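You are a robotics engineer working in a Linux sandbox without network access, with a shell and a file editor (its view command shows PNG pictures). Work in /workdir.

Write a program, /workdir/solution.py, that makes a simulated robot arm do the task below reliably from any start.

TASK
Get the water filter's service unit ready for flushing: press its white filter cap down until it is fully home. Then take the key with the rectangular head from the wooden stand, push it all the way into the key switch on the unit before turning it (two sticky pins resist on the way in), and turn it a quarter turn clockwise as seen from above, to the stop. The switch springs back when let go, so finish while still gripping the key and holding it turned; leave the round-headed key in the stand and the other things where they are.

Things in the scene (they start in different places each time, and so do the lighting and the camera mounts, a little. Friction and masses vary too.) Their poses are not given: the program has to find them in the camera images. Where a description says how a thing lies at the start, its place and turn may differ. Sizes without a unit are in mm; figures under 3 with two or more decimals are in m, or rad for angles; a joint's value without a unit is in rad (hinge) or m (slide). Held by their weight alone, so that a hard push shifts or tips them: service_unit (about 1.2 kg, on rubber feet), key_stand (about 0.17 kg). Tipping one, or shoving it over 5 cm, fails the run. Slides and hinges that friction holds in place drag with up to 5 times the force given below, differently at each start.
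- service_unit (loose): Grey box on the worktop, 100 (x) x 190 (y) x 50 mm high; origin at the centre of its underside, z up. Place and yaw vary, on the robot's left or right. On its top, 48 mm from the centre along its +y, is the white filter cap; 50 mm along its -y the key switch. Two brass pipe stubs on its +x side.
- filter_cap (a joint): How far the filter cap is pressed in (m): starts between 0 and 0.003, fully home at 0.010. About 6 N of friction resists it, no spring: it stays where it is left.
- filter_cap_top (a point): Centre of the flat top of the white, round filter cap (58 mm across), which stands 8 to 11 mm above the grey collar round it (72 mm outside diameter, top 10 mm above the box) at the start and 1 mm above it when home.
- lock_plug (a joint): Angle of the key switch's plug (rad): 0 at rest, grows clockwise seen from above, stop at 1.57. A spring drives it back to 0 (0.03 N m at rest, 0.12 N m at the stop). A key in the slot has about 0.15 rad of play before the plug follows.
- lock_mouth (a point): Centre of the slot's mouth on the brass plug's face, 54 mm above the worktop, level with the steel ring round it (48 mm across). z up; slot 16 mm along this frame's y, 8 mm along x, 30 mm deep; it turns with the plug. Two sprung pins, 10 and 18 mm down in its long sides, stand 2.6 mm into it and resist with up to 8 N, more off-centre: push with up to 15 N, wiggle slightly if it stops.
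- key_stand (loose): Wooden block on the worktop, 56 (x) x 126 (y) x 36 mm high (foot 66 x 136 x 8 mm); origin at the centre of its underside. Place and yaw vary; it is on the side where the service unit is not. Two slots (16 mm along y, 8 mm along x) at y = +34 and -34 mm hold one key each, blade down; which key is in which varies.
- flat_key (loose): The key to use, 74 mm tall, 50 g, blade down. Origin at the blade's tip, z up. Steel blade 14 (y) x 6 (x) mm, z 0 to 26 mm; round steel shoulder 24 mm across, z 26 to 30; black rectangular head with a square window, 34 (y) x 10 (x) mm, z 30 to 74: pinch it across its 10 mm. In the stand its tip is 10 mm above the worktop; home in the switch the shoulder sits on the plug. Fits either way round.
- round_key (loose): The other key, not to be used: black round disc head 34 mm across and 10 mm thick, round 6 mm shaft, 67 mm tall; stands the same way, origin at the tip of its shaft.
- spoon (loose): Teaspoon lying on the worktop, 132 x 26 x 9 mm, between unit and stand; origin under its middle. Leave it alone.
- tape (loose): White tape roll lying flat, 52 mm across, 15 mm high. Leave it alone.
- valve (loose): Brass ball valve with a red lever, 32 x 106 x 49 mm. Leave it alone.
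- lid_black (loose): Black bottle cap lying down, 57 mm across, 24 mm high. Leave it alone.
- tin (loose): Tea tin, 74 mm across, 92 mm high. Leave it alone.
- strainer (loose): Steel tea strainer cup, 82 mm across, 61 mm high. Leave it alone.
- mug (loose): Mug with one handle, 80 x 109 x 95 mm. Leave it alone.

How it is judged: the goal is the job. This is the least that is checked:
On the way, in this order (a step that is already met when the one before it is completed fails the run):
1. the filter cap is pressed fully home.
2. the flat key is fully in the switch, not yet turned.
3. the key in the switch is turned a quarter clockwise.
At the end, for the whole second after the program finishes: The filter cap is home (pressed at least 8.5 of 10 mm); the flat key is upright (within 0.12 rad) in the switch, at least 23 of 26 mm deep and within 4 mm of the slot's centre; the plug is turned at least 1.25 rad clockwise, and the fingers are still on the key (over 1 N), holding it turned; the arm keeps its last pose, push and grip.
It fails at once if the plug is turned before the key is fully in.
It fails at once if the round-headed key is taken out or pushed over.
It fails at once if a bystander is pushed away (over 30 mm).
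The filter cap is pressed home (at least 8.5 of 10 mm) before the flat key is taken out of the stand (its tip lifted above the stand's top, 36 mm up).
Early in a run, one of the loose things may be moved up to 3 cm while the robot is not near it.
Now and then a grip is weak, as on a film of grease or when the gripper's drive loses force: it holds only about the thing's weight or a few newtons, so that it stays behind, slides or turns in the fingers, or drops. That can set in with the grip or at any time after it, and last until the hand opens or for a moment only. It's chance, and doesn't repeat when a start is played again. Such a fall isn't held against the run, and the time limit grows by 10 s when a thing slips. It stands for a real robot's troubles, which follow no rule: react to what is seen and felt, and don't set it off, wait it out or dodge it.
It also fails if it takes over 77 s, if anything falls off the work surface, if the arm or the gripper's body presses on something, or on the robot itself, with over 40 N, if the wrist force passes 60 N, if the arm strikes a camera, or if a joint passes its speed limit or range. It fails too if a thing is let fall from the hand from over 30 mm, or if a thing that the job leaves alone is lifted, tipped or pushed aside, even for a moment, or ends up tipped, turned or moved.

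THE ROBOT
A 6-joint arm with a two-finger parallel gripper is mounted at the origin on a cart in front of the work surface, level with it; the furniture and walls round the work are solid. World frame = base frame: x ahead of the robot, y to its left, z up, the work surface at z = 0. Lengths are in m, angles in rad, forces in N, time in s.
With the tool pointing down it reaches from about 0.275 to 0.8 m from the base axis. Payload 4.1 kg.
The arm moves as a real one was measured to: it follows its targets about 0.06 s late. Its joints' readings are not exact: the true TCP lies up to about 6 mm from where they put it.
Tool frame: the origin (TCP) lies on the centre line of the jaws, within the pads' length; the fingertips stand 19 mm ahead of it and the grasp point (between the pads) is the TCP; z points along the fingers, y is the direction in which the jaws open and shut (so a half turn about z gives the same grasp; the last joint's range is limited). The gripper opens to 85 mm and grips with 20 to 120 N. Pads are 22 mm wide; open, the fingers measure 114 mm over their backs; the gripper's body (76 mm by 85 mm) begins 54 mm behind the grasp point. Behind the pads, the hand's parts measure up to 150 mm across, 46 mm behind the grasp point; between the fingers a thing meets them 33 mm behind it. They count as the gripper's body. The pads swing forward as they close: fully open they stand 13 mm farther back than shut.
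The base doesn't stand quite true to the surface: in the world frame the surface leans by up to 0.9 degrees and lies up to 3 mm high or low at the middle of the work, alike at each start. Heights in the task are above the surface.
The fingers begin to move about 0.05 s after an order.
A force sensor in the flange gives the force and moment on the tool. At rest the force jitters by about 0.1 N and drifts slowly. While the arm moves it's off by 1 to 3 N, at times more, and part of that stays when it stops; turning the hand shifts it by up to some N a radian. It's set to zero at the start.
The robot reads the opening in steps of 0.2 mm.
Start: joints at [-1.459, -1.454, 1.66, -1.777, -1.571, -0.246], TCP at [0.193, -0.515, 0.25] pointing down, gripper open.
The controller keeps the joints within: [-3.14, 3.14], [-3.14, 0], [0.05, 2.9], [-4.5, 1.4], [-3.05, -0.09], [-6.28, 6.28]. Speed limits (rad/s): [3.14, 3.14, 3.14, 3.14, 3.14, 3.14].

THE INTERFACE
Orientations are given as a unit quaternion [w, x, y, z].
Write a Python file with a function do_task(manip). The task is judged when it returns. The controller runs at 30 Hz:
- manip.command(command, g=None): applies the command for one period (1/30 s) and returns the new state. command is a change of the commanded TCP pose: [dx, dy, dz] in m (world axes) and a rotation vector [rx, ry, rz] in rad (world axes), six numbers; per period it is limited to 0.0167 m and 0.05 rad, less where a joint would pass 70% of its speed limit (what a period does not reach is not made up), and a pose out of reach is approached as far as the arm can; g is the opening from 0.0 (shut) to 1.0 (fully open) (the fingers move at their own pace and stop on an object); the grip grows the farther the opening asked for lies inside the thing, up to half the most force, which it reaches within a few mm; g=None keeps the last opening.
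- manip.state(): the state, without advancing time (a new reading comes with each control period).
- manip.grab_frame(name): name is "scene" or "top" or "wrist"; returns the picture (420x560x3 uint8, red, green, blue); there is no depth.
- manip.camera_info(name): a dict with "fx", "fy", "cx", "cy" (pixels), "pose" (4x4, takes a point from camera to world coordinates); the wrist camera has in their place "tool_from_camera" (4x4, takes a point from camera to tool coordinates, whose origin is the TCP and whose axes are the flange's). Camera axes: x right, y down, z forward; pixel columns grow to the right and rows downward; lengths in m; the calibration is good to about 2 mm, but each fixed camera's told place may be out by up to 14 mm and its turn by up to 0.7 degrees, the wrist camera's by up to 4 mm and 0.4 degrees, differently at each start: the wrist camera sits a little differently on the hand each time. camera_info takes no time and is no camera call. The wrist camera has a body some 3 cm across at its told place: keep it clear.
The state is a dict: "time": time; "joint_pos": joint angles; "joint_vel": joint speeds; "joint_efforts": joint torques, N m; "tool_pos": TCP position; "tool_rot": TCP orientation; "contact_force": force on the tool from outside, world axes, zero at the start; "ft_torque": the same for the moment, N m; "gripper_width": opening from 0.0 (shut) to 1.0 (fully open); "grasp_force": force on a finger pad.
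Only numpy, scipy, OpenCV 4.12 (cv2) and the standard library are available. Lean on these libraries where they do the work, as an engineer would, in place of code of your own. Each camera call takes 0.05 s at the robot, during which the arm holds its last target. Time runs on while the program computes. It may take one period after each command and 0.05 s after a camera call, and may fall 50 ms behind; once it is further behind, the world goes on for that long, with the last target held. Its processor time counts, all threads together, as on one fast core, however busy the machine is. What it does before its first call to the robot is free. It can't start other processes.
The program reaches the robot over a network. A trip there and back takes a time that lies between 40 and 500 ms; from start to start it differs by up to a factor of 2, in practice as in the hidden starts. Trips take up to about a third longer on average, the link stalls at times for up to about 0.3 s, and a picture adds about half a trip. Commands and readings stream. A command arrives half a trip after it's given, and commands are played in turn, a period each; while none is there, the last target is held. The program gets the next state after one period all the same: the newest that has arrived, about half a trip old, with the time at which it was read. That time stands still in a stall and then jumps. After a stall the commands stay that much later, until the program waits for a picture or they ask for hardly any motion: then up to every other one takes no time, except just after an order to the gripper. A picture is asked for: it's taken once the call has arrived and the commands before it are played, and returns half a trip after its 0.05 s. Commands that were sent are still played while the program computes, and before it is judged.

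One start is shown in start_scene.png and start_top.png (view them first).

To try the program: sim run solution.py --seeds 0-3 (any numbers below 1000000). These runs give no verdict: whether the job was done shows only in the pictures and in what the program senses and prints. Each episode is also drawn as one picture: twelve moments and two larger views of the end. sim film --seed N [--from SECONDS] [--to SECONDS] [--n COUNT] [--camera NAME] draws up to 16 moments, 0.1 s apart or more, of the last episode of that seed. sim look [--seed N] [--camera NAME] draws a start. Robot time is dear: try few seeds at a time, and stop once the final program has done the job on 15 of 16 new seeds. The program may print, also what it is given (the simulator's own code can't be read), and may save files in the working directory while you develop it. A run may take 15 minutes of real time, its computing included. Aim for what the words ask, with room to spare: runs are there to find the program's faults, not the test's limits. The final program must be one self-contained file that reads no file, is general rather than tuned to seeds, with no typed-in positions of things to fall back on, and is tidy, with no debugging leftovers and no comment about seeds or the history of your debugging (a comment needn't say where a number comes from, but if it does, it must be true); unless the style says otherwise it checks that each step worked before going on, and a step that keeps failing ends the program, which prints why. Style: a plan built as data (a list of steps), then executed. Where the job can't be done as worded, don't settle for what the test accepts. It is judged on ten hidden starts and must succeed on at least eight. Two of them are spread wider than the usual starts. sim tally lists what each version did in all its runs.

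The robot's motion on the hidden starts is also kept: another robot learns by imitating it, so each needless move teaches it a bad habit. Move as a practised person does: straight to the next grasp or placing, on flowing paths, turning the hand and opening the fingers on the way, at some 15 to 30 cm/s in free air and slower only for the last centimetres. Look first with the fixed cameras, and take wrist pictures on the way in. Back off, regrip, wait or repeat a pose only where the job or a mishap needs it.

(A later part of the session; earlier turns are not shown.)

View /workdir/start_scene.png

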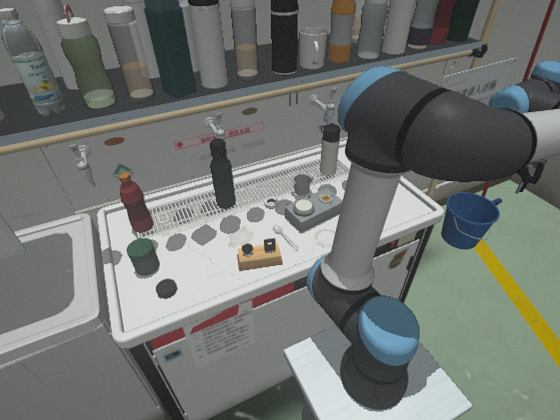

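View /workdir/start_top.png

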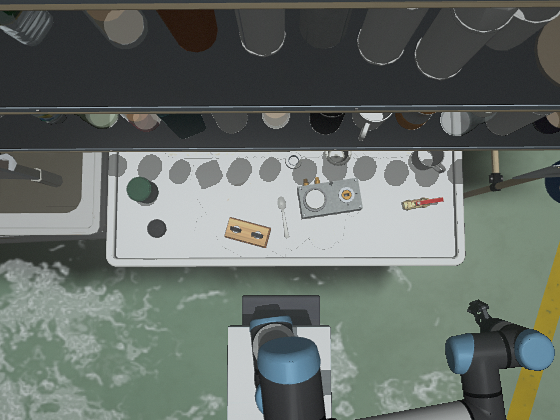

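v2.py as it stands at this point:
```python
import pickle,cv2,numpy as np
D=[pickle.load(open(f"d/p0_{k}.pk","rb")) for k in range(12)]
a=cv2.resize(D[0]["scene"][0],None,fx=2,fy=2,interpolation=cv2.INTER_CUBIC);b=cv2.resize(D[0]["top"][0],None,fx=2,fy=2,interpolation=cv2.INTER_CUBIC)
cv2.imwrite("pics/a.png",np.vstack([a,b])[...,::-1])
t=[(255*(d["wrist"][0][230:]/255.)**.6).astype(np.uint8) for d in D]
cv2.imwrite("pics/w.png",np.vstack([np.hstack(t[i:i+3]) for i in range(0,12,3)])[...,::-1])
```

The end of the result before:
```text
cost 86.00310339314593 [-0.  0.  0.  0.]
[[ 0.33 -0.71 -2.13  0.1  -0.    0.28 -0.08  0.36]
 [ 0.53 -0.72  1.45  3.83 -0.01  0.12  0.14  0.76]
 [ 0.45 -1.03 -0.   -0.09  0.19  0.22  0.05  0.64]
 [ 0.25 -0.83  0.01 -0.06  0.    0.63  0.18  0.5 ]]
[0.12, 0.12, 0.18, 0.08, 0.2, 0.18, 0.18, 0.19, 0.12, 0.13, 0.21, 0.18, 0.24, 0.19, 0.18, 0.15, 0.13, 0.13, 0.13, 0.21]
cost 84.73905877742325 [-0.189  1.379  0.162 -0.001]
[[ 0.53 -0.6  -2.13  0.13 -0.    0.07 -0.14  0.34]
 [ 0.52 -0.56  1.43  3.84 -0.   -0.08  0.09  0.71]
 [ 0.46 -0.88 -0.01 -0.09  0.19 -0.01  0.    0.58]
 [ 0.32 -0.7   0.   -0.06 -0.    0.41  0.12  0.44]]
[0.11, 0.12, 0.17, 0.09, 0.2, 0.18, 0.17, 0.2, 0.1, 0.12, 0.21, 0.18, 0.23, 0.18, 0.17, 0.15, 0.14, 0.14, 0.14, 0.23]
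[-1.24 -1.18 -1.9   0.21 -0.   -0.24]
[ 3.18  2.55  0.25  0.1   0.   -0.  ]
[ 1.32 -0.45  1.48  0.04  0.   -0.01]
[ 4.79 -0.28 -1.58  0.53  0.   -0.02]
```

```bash
cd /workdir; cat > solution.py <<'E'
"""Press the filter cap home, then put the flat key in the switch and hold it turned.

The job is the list PLAN at the end of this file; do_task executes it. The top camera
gives rough places, edge models fitted to wrist pictures give exact ones, and the force
sensor guides every contact. Models are written in mm, everything else is in m, rad and N.
"""
from collections import Counter, namedtuple
from itertools import permutations

import cv2
import numpy as np
from scipy.interpolate import BSpline
from scipy.optimize import least_squares
from scipy.spatial.transform import Rotation, Slerp

cv2.setNumThreads(1)

MM = 1e-3
PERIOD = 1 / 30

# The hand and its room
FULL_OPENING = 85 * MM
FINGERTIP = 19 * MM             # ahead of the TCP, fingers shut
SHELF_CLEAR_X = 0.555           # farther out, a raised wrist meets the shelf over the worktop
TRAVEL_SPEED = 0.28
ACCELERATION = 0.9
TURN_RATE = 1.1
# The hand points down with its jaws along a thing's x and its camera on the thing's -y side.
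HAND_DOWN = np.array([[0.0, -1, 0], [-1, 0, 0], [0, 0, -1]])

# Points on the things, each in its own frame
CAP_HOME = np.array([0, 48, 61]) * MM
CAP_TRAVEL = 10 * MM
MOUTH = np.array([0, -50, 54]) * MM
STUBS = np.array([[60, 30], [60, 66]]) * MM
SLOTS = np.array([[0, -34, 10], [0, 34, 10]]) * MM      # key tips in the stand
BLADE = 26 * MM
KEY_THICKNESS = 10 * MM
GRIP_HEIGHT = 52 * MM           # TCP above the key's tip: the fingertips end just over the shoulder
KEY_OPENING = 0.55


class StepFailed(Exception):
    """A step's check did not pass. `resume` names the step to go on from, if not the usual one."""

    def __init__(self, reason, resume=None):
        super().__init__(reason)
        self.resume = resume


# ---------------------------------------------------------------- geometry

def make_pose(position, rotation=np.eye(3)):
    pose = np.eye(4)
    pose[:3, :3], pose[:3, 3] = rotation, position
    return pose


def about_z(angle):
    return Rotation.from_rotvec([0, 0, angle]).as_matrix()


def apply(pose, points):
    return np.asarray(points) @ pose[:3, :3].T + pose[:3, 3]


def nudged(pose, change):
    """The pose shifted (mm) and turned (degrees) in its own frame."""
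    return pose @ make_pose(change[:3] * MM, cv2.Rodrigues(np.radians(change[3:]))[0])


def tool_pose(state):
    return make_pose(state["tool_pos"], Rotation.from_quat(state["tool_rot"], scalar_first=True).as_matrix())


def hand_over(thing, turn=0.0):
    """The hand's orientation for working on a thing, turned clockwise by `turn`."""
    return thing[:3, :3] @ about_z(-turn) @ HAND_DOWN


def clear_of_shelf(point):
    return np.array([min(point[0], SHELF_CLEAR_X), point[1], point[2]])


def up(height):
    return np.array([0, 0, height])


# ---------------------------------------------------------------- edge models

# An edge model has one row per sample: point (m), tangent, kind. Outlines run anticlockwise.
ANY, DARK, BRIGHT, WARM = range(4)      # what lies inside the outline


def line(start, end, count, kind):
    start, end = np.array(start) * MM, np.array(end) * MM
    points = start + (np.arange(count)[:, None] + 0.5) / count * (end - start)
    tangent = (end - start) / np.linalg.norm(end - start)
    return np.c_[points, np.tile(tangent, (count, 1)), np.full(count, kind)]


def outline(corners, count, kind, sides=slice(None)):
    pairs = list(zip(corners, np.roll(corners, -1, axis=0)))[sides]
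    return np.vstack([line(a, b, count, kind) for a, b in pairs])


def rectangle(centre, half_x, half_y):
    return np.add(centre, np.array([[1, 1, 0], [-1, 1, 0], [-1, -1, 0], [1, -1, 0]]) * [half_x, half_y, 0])


def circle(centre, radius, count):
    angles = np.linspace(0, 2 * np.pi, count, endpoint=False)
    return np.add(centre, radius / np.cos(np.pi / count) * np.c_[np.cos(angles), np.sin(angles), 0 * angles])


def box(half_x, half_y, bottom, top):
    return np.vstack([rectangle((0, 0, z), half_x, half_y) for z in (bottom, top)])


UNIT_EDGES = np.vstack([
    outline(rectangle((0, 0, 50), 48, 93), 24, ANY),                        # top plate
    outline(circle((0, 48, 60), 36.1, 32), 1, ANY),                         # collar
    outline(circle((0, -50, 54), 24.1, 32), 1, ANY),                        # steel ring
    outline(rectangle((0, -50, 54), 14.25, 5), 6, WARM, slice(1, 4, 2)),    # the plug's flats
    outline(rectangle((0, -50, 54), 5, 14.25), 6, WARM, slice(0, 4, 2)),
    outline(rectangle((-30, -50, 50.6), 3.5, 1), 3, DARK),                  # dial marks
    outline(rectangle((0, -80, 50.6), 1, 3.5), 3, DARK),
    *(outline(circle(screw, 3.1, 8), 1, BRIGHT) for screw in rectangle((0, 0, 51), 41, 86)),
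])
STAND_SOLIDS = [box(28, 63, 8, 36), box(33, 68, 2, 6)]
FLAT_HEAD = box(5, 17, 30, 74)
ROUND_HEAD = np.vstack([circle((0, 0, 0), 17, 24)[:, [2, 0, 1]] + (x, 0, 50) for x in (-5, 5)])


def pad_edges():
    """The outlines of the open fingers' black rubber pads, in the tool frame."""
    near, tip = 9.5, 5.3
    sides = [((7, 42.4, tip), (-7, 42.4, tip), 10),
             ((-near, 42.9, tip - 3), (-near, 42.9, tip - 17), 10),
             ((near, 45.2, tip - 33), (near, 45.2, tip - 3), 14),
             ((near, 44.4, tip), (near, 43.2, tip), 5)]
    mirror = np.array([1, -1, 1])
    return np.vstack([line(a, b, count, DARK) for a, b, count in sides]
                     + [line(mirror * b, mirror * a, count, DARK) for a, b, count in sides])


# ---------------------------------------------------------------- pictures

class View:
    """A picture with its camera's pose. `hides` tells which world points the hand covers."""

    def __init__(self, image, info, pose, hides=None):
        self.pose, self.hides = pose, hides
        self.from_world = np.linalg.inv(pose)
        self.focal = np.array([info["fx"], info["fy"]])
        self.centre = np.array([info["cx"], info["cy"]])
        self.size = np.array(image.shape[1::-1])
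        red, green, blue = cv2.split(image.astype(np.float32))
        self.grey = (red + green + blue) / 3
        self.warm = red - blue
        # 1 on wood and brass, in light or shade; 0 on what is grey or red
        self.orange = np.clip((self.warm / (red + blue + 20) - 0.09) * 10, 0, 1) * (green > 0.5 * red)

    def project(self, points):
        local = apply(self.from_world, points)
        return local[..., :2] / local[..., 2:] * self.focal + self.centre

    def on_level(self, pixels, height):
        """Where the rays of some pixels meet a level plane."""
        rays = np.c_[(pixels - self.centre) / self.focal, np.ones(len(pixels))] @ self.pose[:3, :3].T
        return self.pose[:3, 3] + rays * (height - self.pose[2, 3]) / rays[:, 2:]

    def sees(self, points):
        pixels = self.project(points)
        inside = np.all((pixels > 3) & (pixels < self.size - 4), axis=-1)
        return inside & ~self.hides(points) if self.hides else inside

    @staticmethod
    def sample(channel, pixels):
        return cv2.remap(channel, pixels.astype(np.float32), None, cv2.INTER_LINEAR,
                         borderMode=cv2.BORDER_REPLICATE)

    def silhouette(self, thing, solids, kind, spacing=5):
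        """The edge model of what some convex solids of a thing cover together in this view."""
        hulls = []
        for solid in solids:
            pixels = self.project(apply(thing, solid * MM)).astype(np.float32)
            order = cv2.convexHull(pixels, clockwise=True, returnPoints=False).ravel()
            hulls.append((solid[order], pixels[order]))
        parts = []
        for corners, pixels in hulls:
            counts = np.linalg.norm(np.roll(pixels, -1, axis=0) - pixels, axis=1) / spacing
            edges = np.vstack([line(a, b, round(n), kind)
                               for a, b, n in zip(corners, np.roll(corners, -1, axis=0), counts) if n > 0.5])
            for _, other in hulls:
                if other is not pixels:
                    spots = self.project(apply(thing, edges[:, :3]))
                    edges = edges[[cv2.pointPolygonTest(other, tuple(spot), False) < 0 for spot in spots]]
            parts.append(edges)
        return np.vstack(parts)

    def find_edges(self, thing, edges, reach):
        """Search across each model edge. Returns the pixels found, the normals and the contrasts."""
        pixels = self.project(apply(thing, edges[:, :3]))
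        along = self.project(apply(thing, edges[:, :3] + 0.1 * MM * edges[:, 3:6])) - pixels
        along /= np.linalg.norm(along, axis=1, keepdims=True)
        normals = along[:, ::-1] * [-1, 1]
        steps = np.arange(-reach - 1, reach + 1.1, 0.5)
        strips = [(pixels + side * along)[:, None] + steps[:, None] * normals[:, None] for side in (-1, 0, 1)]
        grey, warm = (np.mean([self.sample(channel, strip) for strip in strips], axis=0)
                      for channel in (self.grey, self.warm))
        grey, warm = grey[:, 3:] - grey[:, :-3], warm[:, 3:] - warm[:, :-3]
        slopes = np.choose(edges[:, 6:].astype(int), [abs(grey), grey, -grey, -warm])
        offsets = (steps[3:] + steps[:-3]) / 2
        peaks = np.argmax(slopes * np.exp(-0.5 * (offsets / reach) ** 2), axis=1).clip(1, len(offsets) - 2)
        before, best, after = (slopes[np.arange(len(peaks)), peaks + k] for k in (-1, 0, 1))
        fraction = np.clip(0.5 * (before - after) / np.minimum(before - 2 * best + after, -1e-3), -1, 1)
        return pixels + (offsets[peaks] + 0.5 * fraction)[:, None] * normals, normals, best

    def fit(self, guess, edges, spread, reaches=(8, 4, 2, 2)):
        """Fit an edge model, trusting the guess to within `spread` (mm and degrees, six numbers).

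        Returns the pose and the share of the model's visible edges that the picture bears out.
        """
        spread, change, support = np.array(spread, float), np.zeros(6), 0.0
        for reach in reaches:
            visible = edges[self.sees(apply(nudged(guess, change), edges[:, :3]))]
            if len(visible) < 8:
                return guess, 0.0
            found, normals, contrast = self.find_edges(nudged(guess, change), visible, reach)

            def misfit(scaled):
                pixels = self.project(apply(nudged(guess, scaled * spread), visible[:, :3]))
                return np.r_[np.sum((pixels - found) * normals, axis=1) * (contrast > 5), 0.5 * scaled]

            result = least_squares(misfit, change / spread, loss="soft_l1" if reach > 4 else "cauchy",
                                   f_scale=reach / 4, max_nfev=6, ftol=1e-3)
            change = result.x * spread
            support = np.mean((abs(result.fun[:-6]) < 1) & (contrast > 5))
        return nudged(guess, change), support

    def find_orange(self, guess, centre, shape, reach):
        """Shift a guess so that an orange patch of the thing (a mask, 1 mm a cell) covers one in view."""
        template = np.where(np.pad(shape, 8), 1, -1).astype(np.float32)
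        ys, xs = (np.arange(size + 2 * reach) - (size - 1) / 2 - reach for size in template.shape)
        grid = apply(guess, np.dstack(np.broadcast_arrays(xs, ys[:, None], 0)) * MM + centre)
        patch = (self.sample(self.orange, self.project(grid)) - 0.3) * self.sees(grid)
        scores = cv2.matchTemplate(patch.astype(np.float32), template, cv2.TM_CCORR)
        x, y = np.subtract(cv2.minMaxLoc(scores)[3], reach)
        return nudged(guess, np.array([x, y, 0, 0, 0, 0.0]))


def hand_cover(tool, camera, opening, holding):
    """A test for world points that the fingers, the palm or the held key hide from the wrist camera."""
    from_world, eye = np.linalg.inv(tool), camera[:3, 3]

    def hides(points):
        rays = apply(from_world, points) - eye

        def crossing(x):
            reach = (x - eye[0]) / np.minimum(rays[..., 0], -1e-6)
            return abs(eye[1] + reach * rays[..., 1]), eye[2] + reach * rays[..., 2]

        hidden = False
        for x in (12 * MM, -12 * MM):
            across, ahead = crossing(x)
            hidden = hidden | (ahead < FINGERTIP) & (across > opening / 2 - 2 * MM) | (ahead < -33 * MM)
        if holding:
            across, ahead = crossing(18 * MM)
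            hidden = hidden | (ahead < GRIP_HEIGHT - BLADE) & (across < KEY_THICKNESS / 2 + 2 * MM)
        return hidden

    return hides


def orange_blobs(view):
    """Centre, width, length and yaw of each orange blob within the arm's reach."""
    blobs = []
    for contour in cv2.findContours(np.uint8(view.orange > 0.6), cv2.RETR_LIST, cv2.CHAIN_APPROX_NONE)[0]:
        if len(contour) > 7 and cv2.contourArea(contour, oriented=True) < 0:
            points = view.on_level(contour[:, 0], 0.04)[:, :2]
            centre, (width, length), angle = cv2.minAreaRect(np.float32(points / MM))
            if width > length:
                width, length, angle = length, width, angle + 90
            if centre[0] > 0 and 275 < np.hypot(*centre) < 800:
                blobs.append((np.array(centre) * MM, width * MM, length * MM, np.radians((angle + 90) % 180 - 90)))
    return blobs


def spot_stand(blobs):
    """The stand's rough pose: the blob of its size."""
    def misfit(blob):
        return abs(blob[1] - 62 * MM) + abs(blob[2] - 132 * MM)

    best = min(blobs, key=misfit, default=None)
    if best is None or misfit(best) > 25 * MM:
        return None
    return make_pose([*best[0], 0], about_z(best[3]))


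def spot_unit(blobs):
    """The unit's rough pose: three small blobs that lie as its plug and pipe stubs do."""
    model = np.vstack([MOUTH[:2], STUBS]) @ [1, 1j]
    small = [complex(*centre) for centre, _, length, _ in blobs if length < 36 * MM]
    best, least = None, 10 * MM
    for seen in map(np.array, permutations(small, 3)):
        yaw = np.angle(np.vdot(model - model.mean(), seen - seen.mean()))
        origins = seen - model * np.exp(1j * yaw)
        misfit = abs(origins - origins.mean()).max()
        if misfit < least:
            best, least = make_pose([origins[0].real, origins[0].imag, 0], about_z(yaw)), misfit
    return best


def measure_unit(view, guess, tilt_spread):
    plug = np.hypot(*np.mgrid[-14:15, -14:15]) < 14.5
    guess = view.find_orange(guess, MOUTH, plug, reach=70)
    unit, support = view.fit(guess, UNIT_EDGES, [10, 10, 5, tilt_spread, tilt_spread, 4])
    return unit if support > 0.5 else None


def measure_flat_key(view, guess):
    """The poses of the stand and of the flat key in it; None for what isn't clearly seen."""
    guess = view.find_orange(guess, up(36 * MM), np.ones((129, 59), bool), reach=60)
    stand, _ = view.fit(guess, view.silhouette(guess, STAND_SOLIDS, WARM), [10, 10, 2, 0.1, 0.1, 5], (10, 5))
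    stand, support = view.fit(stand, view.silhouette(stand, STAND_SOLIDS, WARM), [3, 3, 2, 0.1, 0.1, 2], (3, 2))
    if support < 0.5:
        return None, None

    def fit_key(slot, head):
        key = stand @ make_pose(slot)
        return view.fit(key, view.silhouette(key, [head], DARK, 3), [1, 1, 0.2, 0.1, 0.1, 2], (4, 2))

    flat = [fit_key(slot, FLAT_HEAD) for slot in SLOTS]
    disc = [fit_key(slot, ROUND_HEAD) for slot in SLOTS]
    lead = flat[0][1] + disc[1][1] - flat[1][1] - disc[0][1]
    key, support = flat[0 if lead > 0 else 1]
    if abs(lead) < 0.2 or support < 0.6:
        return stand, None
    return stand, make_pose(key[:3, 3], stand[:3, :3])


def key_slide(view, held):
    """How far the key has slid out of the fingers, judged by the lower edge of its head."""
    edge = line((4, -17, 30), (-4, -17, 30), 9, DARK)[::-1] * [1, 1, 1, -1, -1, -1, 1]
    slides = np.arange(-4, 30, 0.5) * MM
    pixels = view.project(apply(held, edge[:, None, :3] - np.outer(slides, [0, 0, 1])))
    inside = np.mean([view.sample(view.grey, pixels + (0, k)) for k in (1, 2, 4)], axis=0)
    outside = view.sample(view.grey, pixels - (0, 1))
    contrast = np.median((outside - inside) / (outside + inside + 10), axis=0)
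    return slides[np.argmax(contrast)]


# ---------------------------------------------------------------- the arm

class Arm:
    """Keeps the commanded pose and the newest state, and moves along smooth paths."""

    def __init__(self, manip):
        self.manip = manip
        self.state = manip.state()
        start = tool_pose(self.state)
        self.position, self.rotation = start[:3, 3], start[:3, :3]
        self.mount = manip.camera_info("wrist")["tool_from_camera"]
        self.force_zero, self.torque_zero = np.zeros(3), np.zeros(3)

    @property
    def force(self):
        return self.state["contact_force"] - self.force_zero

    @property
    def torque(self):
        return self.state["ft_torque"] - self.torque_zero

    @property
    def opening(self):
        return self.state["gripper_width"] * FULL_OPENING

    @property
    def height(self):
        return self.state["tool_pos"][2]

    def zero_forces(self):
        self.force_zero, self.torque_zero = self.state["contact_force"], self.state["ft_torque"]

    def step(self, position=None, rotation=None, grip=None):
        position = self.position if position is None else position
        rotation = self.rotation if rotation is None else rotation
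        turn = Rotation.from_matrix(rotation @ self.rotation.T).as_rotvec()
        self.state = self.manip.command(np.r_[position - self.position, turn], grip)
        self.position, self.rotation = position, rotation

    def move(self, points, rotation=None, grip=None, speed=TRAVEL_SPEED, end_speed=0.0, watch=None):
        """Flow to the last point, rounding the corners at the others. `watch` is called each period."""
        controls = np.vstack([self.position, points])
        degree = min(2, len(controls) - 1)
        knots = np.r_[[0] * degree, np.linspace(0, 1, len(controls) - degree + 1), [1] * degree]
        path = BSpline(knots, controls, degree)(np.linspace(0, 1, 150))
        lengths = np.linalg.norm(np.diff(path, axis=0), axis=1) + 1e-9
        arc = np.r_[0, np.cumsum(lengths)]
        bends = np.linalg.norm(np.diff(np.diff(path, axis=0) / lengths[:, None], axis=0), axis=1) / lengths[1:]
        ends = Rotation.from_matrix([self.rotation, self.rotation if rotation is None else rotation])
        speed = min(speed, TURN_RATE * arc[-1] / ((ends[1] * ends[0].inv()).magnitude() + 1e-9))
        limits = np.r_[0, np.minimum(speed ** 2, ACCELERATION / (bends + 1e-9)), end_speed ** 2]
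        speeds = np.sqrt(np.min(limits + 2 * ACCELERATION * abs(arc[:, None] - arc), axis=1))
        times = np.r_[0, np.cumsum(2 * lengths / (speeds[1:] + speeds[:-1]))]
        ticks = np.linspace(0, times[-1], int(times[-1] / PERIOD) + 2)[1:]
        positions = np.column_stack([np.interp(ticks, times, axis) for axis in path.T])
        rotations = Slerp([0, arc[-1]], ends)(np.interp(ticks, times, arc)).as_matrix()
        for position, turned in zip(positions, rotations):
            self.step(position, turned, grip)
            if watch:
                watch()

    def push_step(self, speed, lead, sideways=np.zeros(3)):
        """One period of a push along the fingers that gives way to side forces.

        The target stays within `lead` of the hand, which bounds the force even when readings are late.
        """
        axis = self.rotation[:, 2]
        advance = min(speed * PERIOD, lead - (self.height - self.position[2]))
        self.step(self.position + axis * max(advance, -0.1 * MM) + self.give(1.0) + sideways)

    def give(self, deadband):
        """The sideways step that eases side forces above the deadband."""
        side = self.force * [1, 1, 0]
        size = np.linalg.norm(side)
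        return side / max(size, 1e-6) * np.clip((size - deadband) * 0.015, 0, 0.15) * MM

    def grab(self, camera):
        image = self.manip.grab_frame(camera)
        self.state = self.manip.state()
        return image, self.manip.camera_info(camera)

    def top_view(self):
        image, info = self.grab("top")
        return View(image, info, info["pose"])

    def wrist_view(self, holding=False):
        self.step()
        image, info = self.grab("wrist")
        tool = tool_pose(self.state)
        return View(image, info, tool @ self.mount, hand_cover(tool, self.mount, self.opening, holding))


# ---------------------------------------------------------------- the steps

class Job:
    """The arm and what is known so far; the methods are the steps of the plan."""

    def __init__(self, manip):
        self.arm = Arm(manip)
        self.unit = self.stand = self.key = None      # poses in the world
        self.top_unit = self.top_stand = None         # the same as the top camera first saw them
        self.held = None                              # the key's pose in the tool frame

    def survey(self):
        blobs = orange_blobs(self.arm.top_view())
        self.top_unit, self.top_stand = spot_unit(blobs), spot_stand(blobs)
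        if self.top_unit is None or self.top_stand is None:
            raise StepFailed("the top camera doesn't show both the unit and the stand")
        self.unit, self.stand = self.top_unit, self.top_stand

    def calibrate_wrist_camera(self):
        """Correct the camera's told place on the hand by where it sees the open fingers."""
        arm = self.arm
        eye = make_pose(arm.mount[:3, 3])
        edges = pad_edges()
        edges[:, :3] -= eye[:3, 3]
        view = View(*arm.grab("wrist"), arm.mount)
        seen, support = view.fit(eye, edges, [2.5, 2.5, 2.5, 0.1, 0.1, 0.2], (16, 8, 4, 2, 2))
        if support < 0.6:
            raise StepFailed("the wrist camera doesn't show the finger pads clearly")
        arm.mount = eye @ np.linalg.inv(seen) @ arm.mount

    def look_at_unit(self):
        arm = self.arm
        lookout = clear_of_shelf(apply(self.unit, CAP_HOME + [0, -15 * MM, 85 * MM]))
        bend = np.r_[lookout[:2] + 0.25 * (arm.position - lookout)[:2], max(arm.position[2] - 0.05, lookout[2])]
        arm.move([clear_of_shelf(bend), lookout], hand_over(self.unit), grip=0.0)
        unit = measure_unit(arm.wrist_view(), self.unit, tilt_spread=1.0)
        if unit is None:
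            raise StepFailed("the wrist camera doesn't show the unit clearly", resume="survey")
        self.unit = unit
        self.stand = unit @ np.linalg.inv(self.top_unit) @ self.top_stand
        self.stand = make_pose(np.r_[(self.top_stand + unit - self.top_unit)[:2, 3], self.stand[2, 3]],
                               self.stand[:3, :3])

    def press_cap(self):
        arm = self.arm
        home = apply(self.unit, CAP_HOME + up(FINGERTIP))
        home[0] -= np.clip(home[0] - SHELF_CLEAR_X, 0, 15 * MM)
        start = home + up(CAP_TRAVEL + 3 * MM)
        arm.move([clear_of_shelf(start + up(20 * MM)), start], hand_over(self.unit), end_speed=0.02)
        for _ in range(3):
            arm.push_step(0.015, 4 * MM)
        arm.zero_forces()
        drag = []
        for _ in range(150):
            left, push = arm.height - home[2], arm.force[2]
            if left > 3 * MM and push > 3:
                drag.append(push)
            if push > 38 or (left < 3 * MM and push > np.median(drag or [20]) + 8) or left < -4 * MM:
                break
            arm.push_step(0.02 if left > 3 * MM else 0.008, min(1.5 * MM + push * 0.035 * MM, 2.3 * MM))
        print("cap", left, push, np.median(drag))
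        if abs(left) > 3 * MM:
            arm.move([clear_of_shelf(arm.position + up(40 * MM))])
            raise StepFailed(f"the press ended {left / MM:.1f} mm from the cap's home, at {push:.0f} N")

    def look_at_keys(self):
        arm = self.arm
        lookout = clear_of_shelf(apply(self.stand, [0, 10 * MM, 140 * MM]))
        rise = clear_of_shelf(np.r_[arm.position[:2], lookout[2]])
        arm.move([rise, lookout], hand_over(self.stand), grip=KEY_OPENING)
        stand, self.key = measure_flat_key(arm.wrist_view(), self.stand)
        if stand is None:
            raise StepFailed("the wrist camera doesn't show the stand clearly")
        self.stand = stand
        if self.key is None:
            raise StepFailed("the flat key isn't clearly seen in the stand")

    def grasp_key(self):
        arm = self.arm
        arm.zero_forces()

        def watch():
            if np.linalg.norm(arm.force) > 10:
                arm.move([arm.position + up(20 * MM)])
                raise StepFailed("the open fingers met something")

        grip = apply(self.key, up(GRIP_HEIGHT))
        above = np.r_[grip[:2], grip[2] + 55 * MM]
        arm.move([clear_of_shelf(above), grip + up(25 * MM), grip], hand_over(self.key), speed=0.18, watch=watch)
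        arm.step(grip=0.0)
        self.follow_unit()
        for _ in range(30):
            if arm.state["grasp_force"] > 30:
                break
            arm.step()
        if abs(arm.opening - KEY_THICKNESS) > 2.5 * MM:
            raise StepFailed(f"the fingers closed to {arm.opening / MM:.1f} mm, not on the key's head")
        self.held = make_pose(up(GRIP_HEIGHT), HAND_DOWN)

    def follow_unit(self):
        """If the top camera shows that the unit has been moved, place it by the stand, which then hasn't."""
        now = spot_unit(orange_blobs(self.arm.top_view()))
        if now is not None and np.linalg.norm(apply(now, MOUTH) - apply(self.top_unit, MOUTH)) > 8 * MM:
            self.unit[:2, 3] = (now + self.stand - self.top_stand)[:2, 3]

    def check_grip(self):
        if self.arm.opening < KEY_THICKNESS - 3 * MM:
            raise StepFailed("the key has slipped from the fingers", resume="look at the keys")

    def carry_key(self):
        arm = self.arm
        lookout = clear_of_shelf(apply(self.unit, MOUTH + up(GRIP_HEIGHT + 28 * MM)))
        level = lookout[2] + 15 * MM
        out = arm.position + up(BLADE + 10 * MM)
        rise = clear_of_shelf(np.r_[out[:2], level])
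        arm.move([out - up(8 * MM), out + up(8 * MM), rise + up(5 * MM), np.r_[0.75 * lookout[:2] + 0.25 * rise[:2], level], lookout],
                 hand_over(self.unit), watch=self.check_grip)

    def look_at_switch(self):
        arm = self.arm
        view = arm.wrist_view(holding=True)
        self.check_grip()
        unit = measure_unit(view, self.unit, tilt_spread=0.2)
        if unit is None:
            raise StepFailed("the wrist camera doesn't show the switch clearly")
        print("unit moved", (apply(unit, MOUTH) - apply(self.unit, MOUTH)) / MM)
        self.unit = unit
        print("slide", key_slide(view, tool_pose(arm.state) @ self.held))

    def insert_key(self):
        arm = self.arm
        entry = apply(self.unit, MOUTH + up(GRIP_HEIGHT))
        arm.move([entry + up(14 * MM), entry + up(3 * MM)], hand_over(self.unit), end_speed=0.02)
        for _ in range(3):
            arm.push_step(0.015, 4 * MM)
        arm.zero_forces()
        for _ in range(150):
            depth, push = entry[2] - arm.height, arm.force[2]
            if push > 14 or (depth > BLADE - 2.5 * MM and push > 11) or depth > BLADE + 7 * MM:
                break
            free = 3 * MM < depth < BLADE - 5 * MM
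            arm.push_step(0.025 if free else 0.012, (2.5 if free else 1.2) * MM)
        print("insert", depth, push)
        if not BLADE - 2.5 * MM < depth < BLADE + 7 * MM:
            raise StepFailed("stuck", resume="end")
        arm.step(arm.position + up(0.5 * MM))

    def turn_key(self):
        arm = self.arm
        turn = rate = 0.0
        while turn < 1.9:
            if turn > 1.5 and arm.torque[2] > 0.25:
                break
            rate = min(rate + 0.005, 0.04, max(0.005, (1.66 - turn) / 5))
            turn += rate
            arm.step(arm.position + arm.give(4.0), hand_over(self.unit, turn))
        for _ in range(6):
            arm.step()
        print("turn", turn, arm.torque, arm.force, arm.opening)


Step = namedtuple("Step", "name action retry_from")

PLAN = [
    Step("calibrate the wrist camera", Job.calibrate_wrist_camera, "calibrate the wrist camera"),
    Step("survey", Job.survey, "survey"),
    Step("look at the unit", Job.look_at_unit, "survey"),
    Step("press the cap", Job.press_cap, "look at the unit"),
    Step("look at the keys", Job.look_at_keys, "look at the keys"),
    Step("grasp the key", Job.grasp_key, "look at the keys"),
    Step("carry the key", Job.carry_key, "look at the keys"),
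    Step("look at the switch", Job.look_at_switch, "look at the switch"),
    Step("insert the key", Job.insert_key, "look at the switch"),
    Step("turn the key", Job.turn_key, "turn the key"),
]
MAX_FAILURES = 3


def do_task(manip):
    job, failures = Job(manip), Counter()
    names = [step.name for step in PLAN]
    index = 0
    while index < len(PLAN):
        step = PLAN[index]
        try:
            step.action(job)
            index += 1
        except StepFailed as failure:
            failures[step.name] += 1
            print(f"{job.arm.state['time']:.1f} s, {step.name}: {failure}")
            if failures[step.name] == MAX_FAILURES or failure.resume == "end":
                print(f"Giving up: '{step.name}' keeps failing.")
                return
            index = names.index(failure.resume or step.retry_from)
    print(f"Done after {job.arm.state['time']:.1f} s.")
E
cat > off.py <<'E'
import pickle,time,glob,numpy as np,cv2
import solution as S
from solution import *
np.set_printoptions(suppress=True,precision=2,linewidth=150)
def calib(im,i):
    m=i["tool_from_camera"];eye=make_pose(m[:3,3]);e=pad_edges();e[:,:3]-=eye[:3,3]
    seen,s=View(im,i,m).fit(eye,e,[2.5,2.5,2.5,.1,.1,.2],(16,8,4,2,2));d=np.linalg.inv(seen)@eye
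    return eye@np.linalg.inv(seen)@m,np.r_[d[:3,3]*1e3,np.degrees(Rotation.from_matrix(d[:3,:3]).as_rotvec())],s
if __name__=="__main__":
  A=[]
  for k in range(12):
    d=pickle.load(open(f"d/p0_{k}.pk","rb"));t=time.time();_,x,s=calib(*d["wrist"]);t1=time.time();A.append(x);b=orange_blobs(View(*d["top"],d["top"][1]["pose"]));u,st=spot_unit(b),spot_stand(b)
    print(x,round(s,2),len(b),u[:2,3],st[:2,3],round(t1-t,3),round(time.time()-t1,3))
  print(np.mean(A,0))
  for n in("p3_0","p3_1","p2_0","p2_1"):
    d=pickle.load(open(f"d/{n}.pk","rb"));P=d["pics"];m,x,_=calib(*P[1][1:3]);print(n,x);b=orange_blobs(View(*P[0][1:3],P[0][2]["pose"]));u,st=spot_unit(b),spot_stand(b);ts=1
    u0=u
    for tag,im,i,s,_ in P[2:]:
        if tag=="scene":continue
        t=time.time();T=tool_pose(s);v=View(im,i,T@m,hand_cover(T,m,s["gripper_width"]*.085,False))
        if tag[0]=="s":
            g=u@np.linalg.inv(u0)@st;g[:2,3]=st[:2,3];a,k=measure_flat_key(v,g)
            print(tag,None if a is None else (a[:3,3]*1e3,g[2,3]*1e3,np.degrees(np.arctan2(a[1,0],a[0,0]))),None if k is None else (k[:3,3]*1e3,(np.linalg.inv(a)@k)[:3,3]*1e3),round(time.time()-t,3))
        else:
            r=measure_unit(v,u,ts)
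            if r is None:print(tag,None);continue
            u=r;ts=.2;print(tag,apply(u,MOUTH)*1e3,np.degrees(Rotation.from_matrix(u[:3,:3]).as_rotvec()),apply(u,CAP_HOME)[2]*1e3+19,round(time.time()-t,3))
E
OMP_NUM_THREADS=1 python3 off.py
```

```text
[ 2.29 -1.47  0.89  0.01  0.05  0.16] 0.74 5 [ 0.48 -0.08] [0.58 0.2 ] 0.103 0.013
[1.67 3.39 0.35 0.36 0.04 0.22] 0.74 5 [0.48 0.12] [ 0.51 -0.16] 0.082 0.019
[ 3.19  0.37 -0.71  0.63  0.03 -0.1 ] 0.74 5 [ 0.53 -0.29] [0.54 0.27] 0.082 0.015
[-0.13 -0.15  1.4   0.14  0.05  0.06] 0.74 5 [0.5  0.15] [ 0.44 -0.13] 0.079 0.018
[-0.6  -0.32 -3.43  0.08  0.04 -0.03] 0.74 5 [ 0.48 -0.21] [0.51 0.25] 0.077 0.017
[-2.6  -1.07 -1.98  0.28  0.01 -0.28] 0.74 5 [0.47 0.19] [ 0.49 -0.11] 0.066 0.019
[ 0.23 -1.15  2.54  0.15  0.05  0.11] 0.74 5 [ 0.53 -0.27] [0.51 0.16] 0.085 0.018
[0.24 1.77 0.65 0.41 0.03 0.1 ] 0.74 5 [0.52 0.24] [ 0.49 -0.2 ] 0.068 0.017
[ 0.25  2.54  0.11  0.73  0.51 -0.09] 0.74 6 [ 0.54 -0.18] [0.44 0.14] 0.083 0.022
[ 2.55  2.53 -2.24  0.11  0.03  0.09] 0.74 5 [ 0.49 -0.22] [0.45 0.15] 0.092 0.016
[ 0.25 -1.23  0.69  0.33 -0.    0.02] 0.74 5 [0.54 0.25] [ 0.47 -0.14] 0.079 0.016
[ 3.33  0.55 -1.56  0.79  0.04  0.17] 0.74 5 [ 0.45 -0.25] [0.46 0.12] 0.088 0.017
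[ 0.89  0.48 -0.28  0.34  0.07  0.04]
p3_0 [-2.62 -1.07 -1.97  0.28  0.01 -0.27]
u [458.26 141.69  54.  ] [ 0.55 -0.72 -5.05] 80.9849473491686 0.099
u [458.2  141.86  54.04] [ 0.45 -0.76 -5.04] 80.87110091846688 0.065
u [431.14 153.15  53.77] [ 0.5  -0.78 -5.03] 80.68889104236987 0.062
u [431.06 152.28  53.84] [ 0.34 -0.66 -5.04] 80.47300983447133 0.064
u [431.14 153.7   53.96] [ 0.32 -0.63 -4.95] 80.55653977997483 0.074
s (array([ 495.36, -103.77,   -3.02]), np.float64(-0.8942271982145221), np.float64(4.2325977032234965)) (array([ 498.25, -138.16,    6.79]), array([  0.59, -34.48,   9.92])) 0.201
s (array([ 494.92, -103.96,   -2.98]), np.float64(-0.8942271982145221), np.float64(4.218879988104726)) (array([ 497.55, -138.48,    6.74]), array([  0.29, -34.58,   9.86])) 0.217
s (array([ 494.8 , -105.24,   -2.38]), np.float64(-0.8942271982145221), np.float64(4.248399843871558)) (array([ 498.44, -139.48,    4.39]), array([  1.28, -34.38,   6.9 ])) 0.226
p3_1 [1.67 3.39 0.35 0.35 0.04 0.22]
u [529.4   48.01  54.26] [ 0.36 -0.79 13.7 ] 80.70262589553286 0.07
u [529.09  47.75  54.24] [ 0.44 -0.99 13.77] 80.77482050371995 0.07
u [528.58  47.66  54.56] [ 0.47 -0.87 13.79] 81.17752844360443 0.068
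u [528.77  46.71  54.3 ] [ 0.1  -0.89 13.78] 80.27635492023552 0.069
u [528.22  48.36  53.58] [ 0.93 -0.75 13.75] 80.99177383569787 0.07
s (array([ 523.39, -180.16,   -2.59]), np.float64(-4.363870065252941), np.float64(12.318022778714518)) (array([ 516.2 , -146.7 ,    7.82]), array([ 0.44, 34.37,  9.9 ])) 0.2
s (array([ 522.96, -180.67,   -2.61]), np.float64(-4.363870065252941), np.float64(12.27732721757946)) (array([ 515.8 , -146.23,    4.66]), array([ 0.53, 35.28,  6.74])) 0.201
s (array([ 523.07, -181.86,   -2.16]), np.float64(-4.363870065252941), np.float64(12.411040969022995)) (array([ 516.64, -147.86,    6.09]), array([ 1.33, 34.69,  7.78])) 0.194
p2_0 [-0.14 -0.09  1.4   0.17  0.05  0.06]
cap18 [522.54 101.92  54.39] [ 0.46 -0.86  3.27] 81.1365056783982 0.057
cap18b [522.37 101.46  54.41] [ 0.49 -0.87  3.27] 81.21090415191846 0.055
cap11 [522.3  101.54  54.63] [ 0.45 -0.91  3.27] 81.3534069280754 0.058
pressed [522.22 101.55  54.05] [ 0.48 -0.93  3.28] 80.82281992115007 0.063
cap16 [522.11 101.49  54.23] [ 0.49 -0.92  3.28] 81.02775130495476 0.045
lock16 [521.24 101.56  54.43] [ 0.49 -0.92  3.35] 81.20948410067932 0.063
lock125 [521.26 101.43  54.56] [ 0.48 -0.94  3.41] 81.33280231594193 0.061
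st17o (array([ 445.36, -109.74,   -4.24]), np.float64(-2.331538083128826), np.float64(-11.24635147253722)) (array([ 439.5 , -144.07,    5.32]), array([  1.09, -34.69,   9.97])) 0.168
st14 (array([ 444.92, -110.49,   -5.44]), np.float64(-2.331538083128826), np.float64(-11.126526485368577)) (array([ 438.18, -144.  ,    4.08]), array([ -0.02, -34.06,   9.94])) 0.172
p2_1 [ 3.35  0.53 -1.57  0.79  0.03  0.16]
cap18 [ 463.69 -291.2    49.98] [  0.73  -1.11 -12.74] 77.4304747466112 0.077
cap18b [ 463.07 -292.09   50.17] [  0.71  -1.15 -12.66] 77.58511471986672 0.073
cap11 [ 462.85 -292.12   50.43] [  0.59  -1.12 -12.67] 77.63246718225437 0.058
pressed [ 462.82 -292.26   49.85] [  0.5   -1.05 -12.81] 76.903559098345 0.056
cap16 [ 454.3  -266.71   49.95] [  0.55  -0.99 -12.74] 77.06171580002626 0.06
lock16 [ 453.8  -266.45   50.38] [  0.55  -0.99 -12.8 ] 77.5059075164053 0.065
lock125 None
st17o (array([480.23, 129.63,  -2.41]), np.float64(-0.028470461239851058), np.float64(-7.929424378235939)) None 0.147
st14 (array([479.45, 129.25,  -0.99]), np.float64(-0.028470461239851058), np.float64(-7.979732024252484)) (array([484.51, 163.67,   9.37]), array([ 0.43, 34.89,  9.99])) 0.198
```

```bash
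cd /workdir; python3 - <<'E'
s=open("solution.py").read()
a=s.index("        spread, change, support = np.array(spread");b=s.index("    def find_orange")
s=s[:a]+'''        change, support = np.zeros(6), 0.0
        prior = np.diag((0.5 / np.array(spread)) ** 2)
        for reach in reaches:
            pose = nudged(guess, change)
            visible = edges[self.sees(apply(pose, edges[:, :3]))]
            if len(visible) < 8:
                return guess, 0.0
            found, normals, contrast = self.find_edges(pose, visible, reach)
            misfits = np.array([
                np.sum((self.project(apply(nudged(guess, change + probe), visible[:, :3])) - found) * normals, axis=1)
                for probe in np.vstack([np.zeros(6), 0.1 * np.eye(6)])])
            slope = (misfits[1:] - misfits[0]).T / 0.1
            offset = misfits[0] - slope @ change
            for scale in reach * np.array([1, 0.5, 0.25, 0.25, 0.25]):
                weighted = slope.T * (contrast > 5) / (1 + ((offset + slope @ change) / scale) ** 2)
                change = np.linalg.solve(weighted @ slope + prior, -weighted @ offset)
            support = np.mean((abs(offset + slope @ change) < 1) & (contrast > 5))
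        return nudged(guess, change), support

'''+s[b:]
s=s.replace("from scipy.optimize import least_squares\n","")
open("solution.py","w").write(s)
E
cat > off2.py <<'E'
from off import *
# per-edge residuals of the pads
R=[]
for k in range(12):
    im,i=pickle.load(open(f"d/p0_{k}.pk","rb"))["wrist"];m,x,s=calib(im,i);v=View(im,i,m);e=pad_edges();f,n,c=v.find_edges(np.eye(4),e,3)
    r=((f-v.project(e[:,:3]))*n).sum(1);R.append([np.median(a) for a in np.split(r,np.cumsum([10,10,14,5,10,10,14]))])
print(np.mean(R,0),np.std(R,0))
out=[]
for n in("p3_0","p3_1","p2_0","p2_1"):
    d=pickle.load(open(f"d/{n}.pk","rb"));P=d["pics"];m,x,_=calib(*P[1][1:3]);b=orange_blobs(View(*P[0][1:3],P[0][2]["pose"]));st=spot_stand(b)
    st[:3,:3]=Rotation.from_rotvec(np.radians([.45,-.8,0])).as_matrix()@st[:3,:3];st[2,3]=-.002
    for tag,im,i,s,_ in P[2:]:
        if tag[0]!="s" or tag=="scene":continue
        T=tool_pose(s);v=View(im,i,T@m,hand_cover(T,m,s["gripper_width"]*.085,False));t=time.time();a,k=measure_flat_key(v,st);print(n,tag,a[:3,3]*1e3,None if k is None else (k[:3,3]*1e3,(np.linalg.inv(a)@k)[:3,3]*1e3),round(time.time()-t,3))
        if k is None:continue
        big=cv2.resize((255*(im/255.)**.7).astype(np.uint8),None,fx=4,fy=4,interpolation=cv2.INTER_CUBIC);ky=np.sign((np.linalg.inv(a)@k)[1,3]);rk=a@make_pose(SLOTS[0 if ky>0 else 1])
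        for F,e in((a,v.silhouette(a,STAND_SOLIDS,WARM)),(k,v.silhouette(k,[FLAT_HEAD],DARK,3)),(rk,v.silhouette(rk,[ROUND_HEAD],DARK,3))):
            w=apply(F,e[:,:3])
            for p in v.project(w[v.sees(w)]):cv2.circle(big,tuple(np.int32((p+.5)*4)),2,(0,255,0),-1)
        c=v.project(apply(a,[0,0,.04]));out.append(cv2.getRectSubPix(big,(480,900),tuple((c*4).tolist())))
cv2.imwrite("pics/a.png",np.vstack([np.hstack([out[j] for j in(0,1,3,4)]),np.hstack([out[j] for j in (2,6,7,-1)])])[...,::-1])
E
OMP_NUM_THREADS=1 python3 off2.py
```

View /workdir/pics/a.png

```text
[-0.39  1.48 -0.06  0.18  0.25  2.87  0.26 -0.42] [0.14 0.2  0.04 0.07 0.08 0.18 0.12 0.26]
p3_0 s [ 494.85 -103.76   -3.17] (array([ 497.54, -138.05,    6.53]), array([  0.26, -34.34,   9.88])) 0.075
p3_0 s [ 494.58 -103.97   -3.02] (array([ 497.23, -138.33,    6.66]), array([  0.24, -34.4 ,   9.89])) 0.08
p3_0 s [ 494.56 -104.92   -2.6 ] (array([ 497.34, -138.83,    6.94]), array([  0.39, -33.96,   9.78])) 0.078
p3_1 s [ 522.79 -180.44   -2.86] (array([ 515.44, -147.22,    7.2 ]), array([ 0.17, 34.07,  9.88])) 0.068
p3_1 s [ 522.54 -180.96   -2.53] (array([ 515.28, -147.99,    7.52]), array([ 0.2 , 33.82,  9.82])) 0.07
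p3_1 s [ 522.76 -181.67   -2.73] (array([ 515.52, -148.42,    7.21]), array([ 0.29, 34.07,  9.8 ])) 0.082
p2_0 st17o [ 445.08 -109.69   -4.32] (array([ 438.2 , -143.84,    5.2 ]), array([  0.03, -34.73,   9.89])) 0.071
p2_0 st14 [ 444.7  -110.47   -5.46] (array([ 437.93, -144.07,    4.11]), array([ -0.06, -34.17,   9.93])) 0.078
p2_1 st17o [478.41 130.15  -2.5 ] None 0.064
p2_1 st14 [478.03 129.43  -0.76] (array([482.8 , 163.82,   9.57]), array([ 0.28, 34.82,  9.99])) 0.077
```

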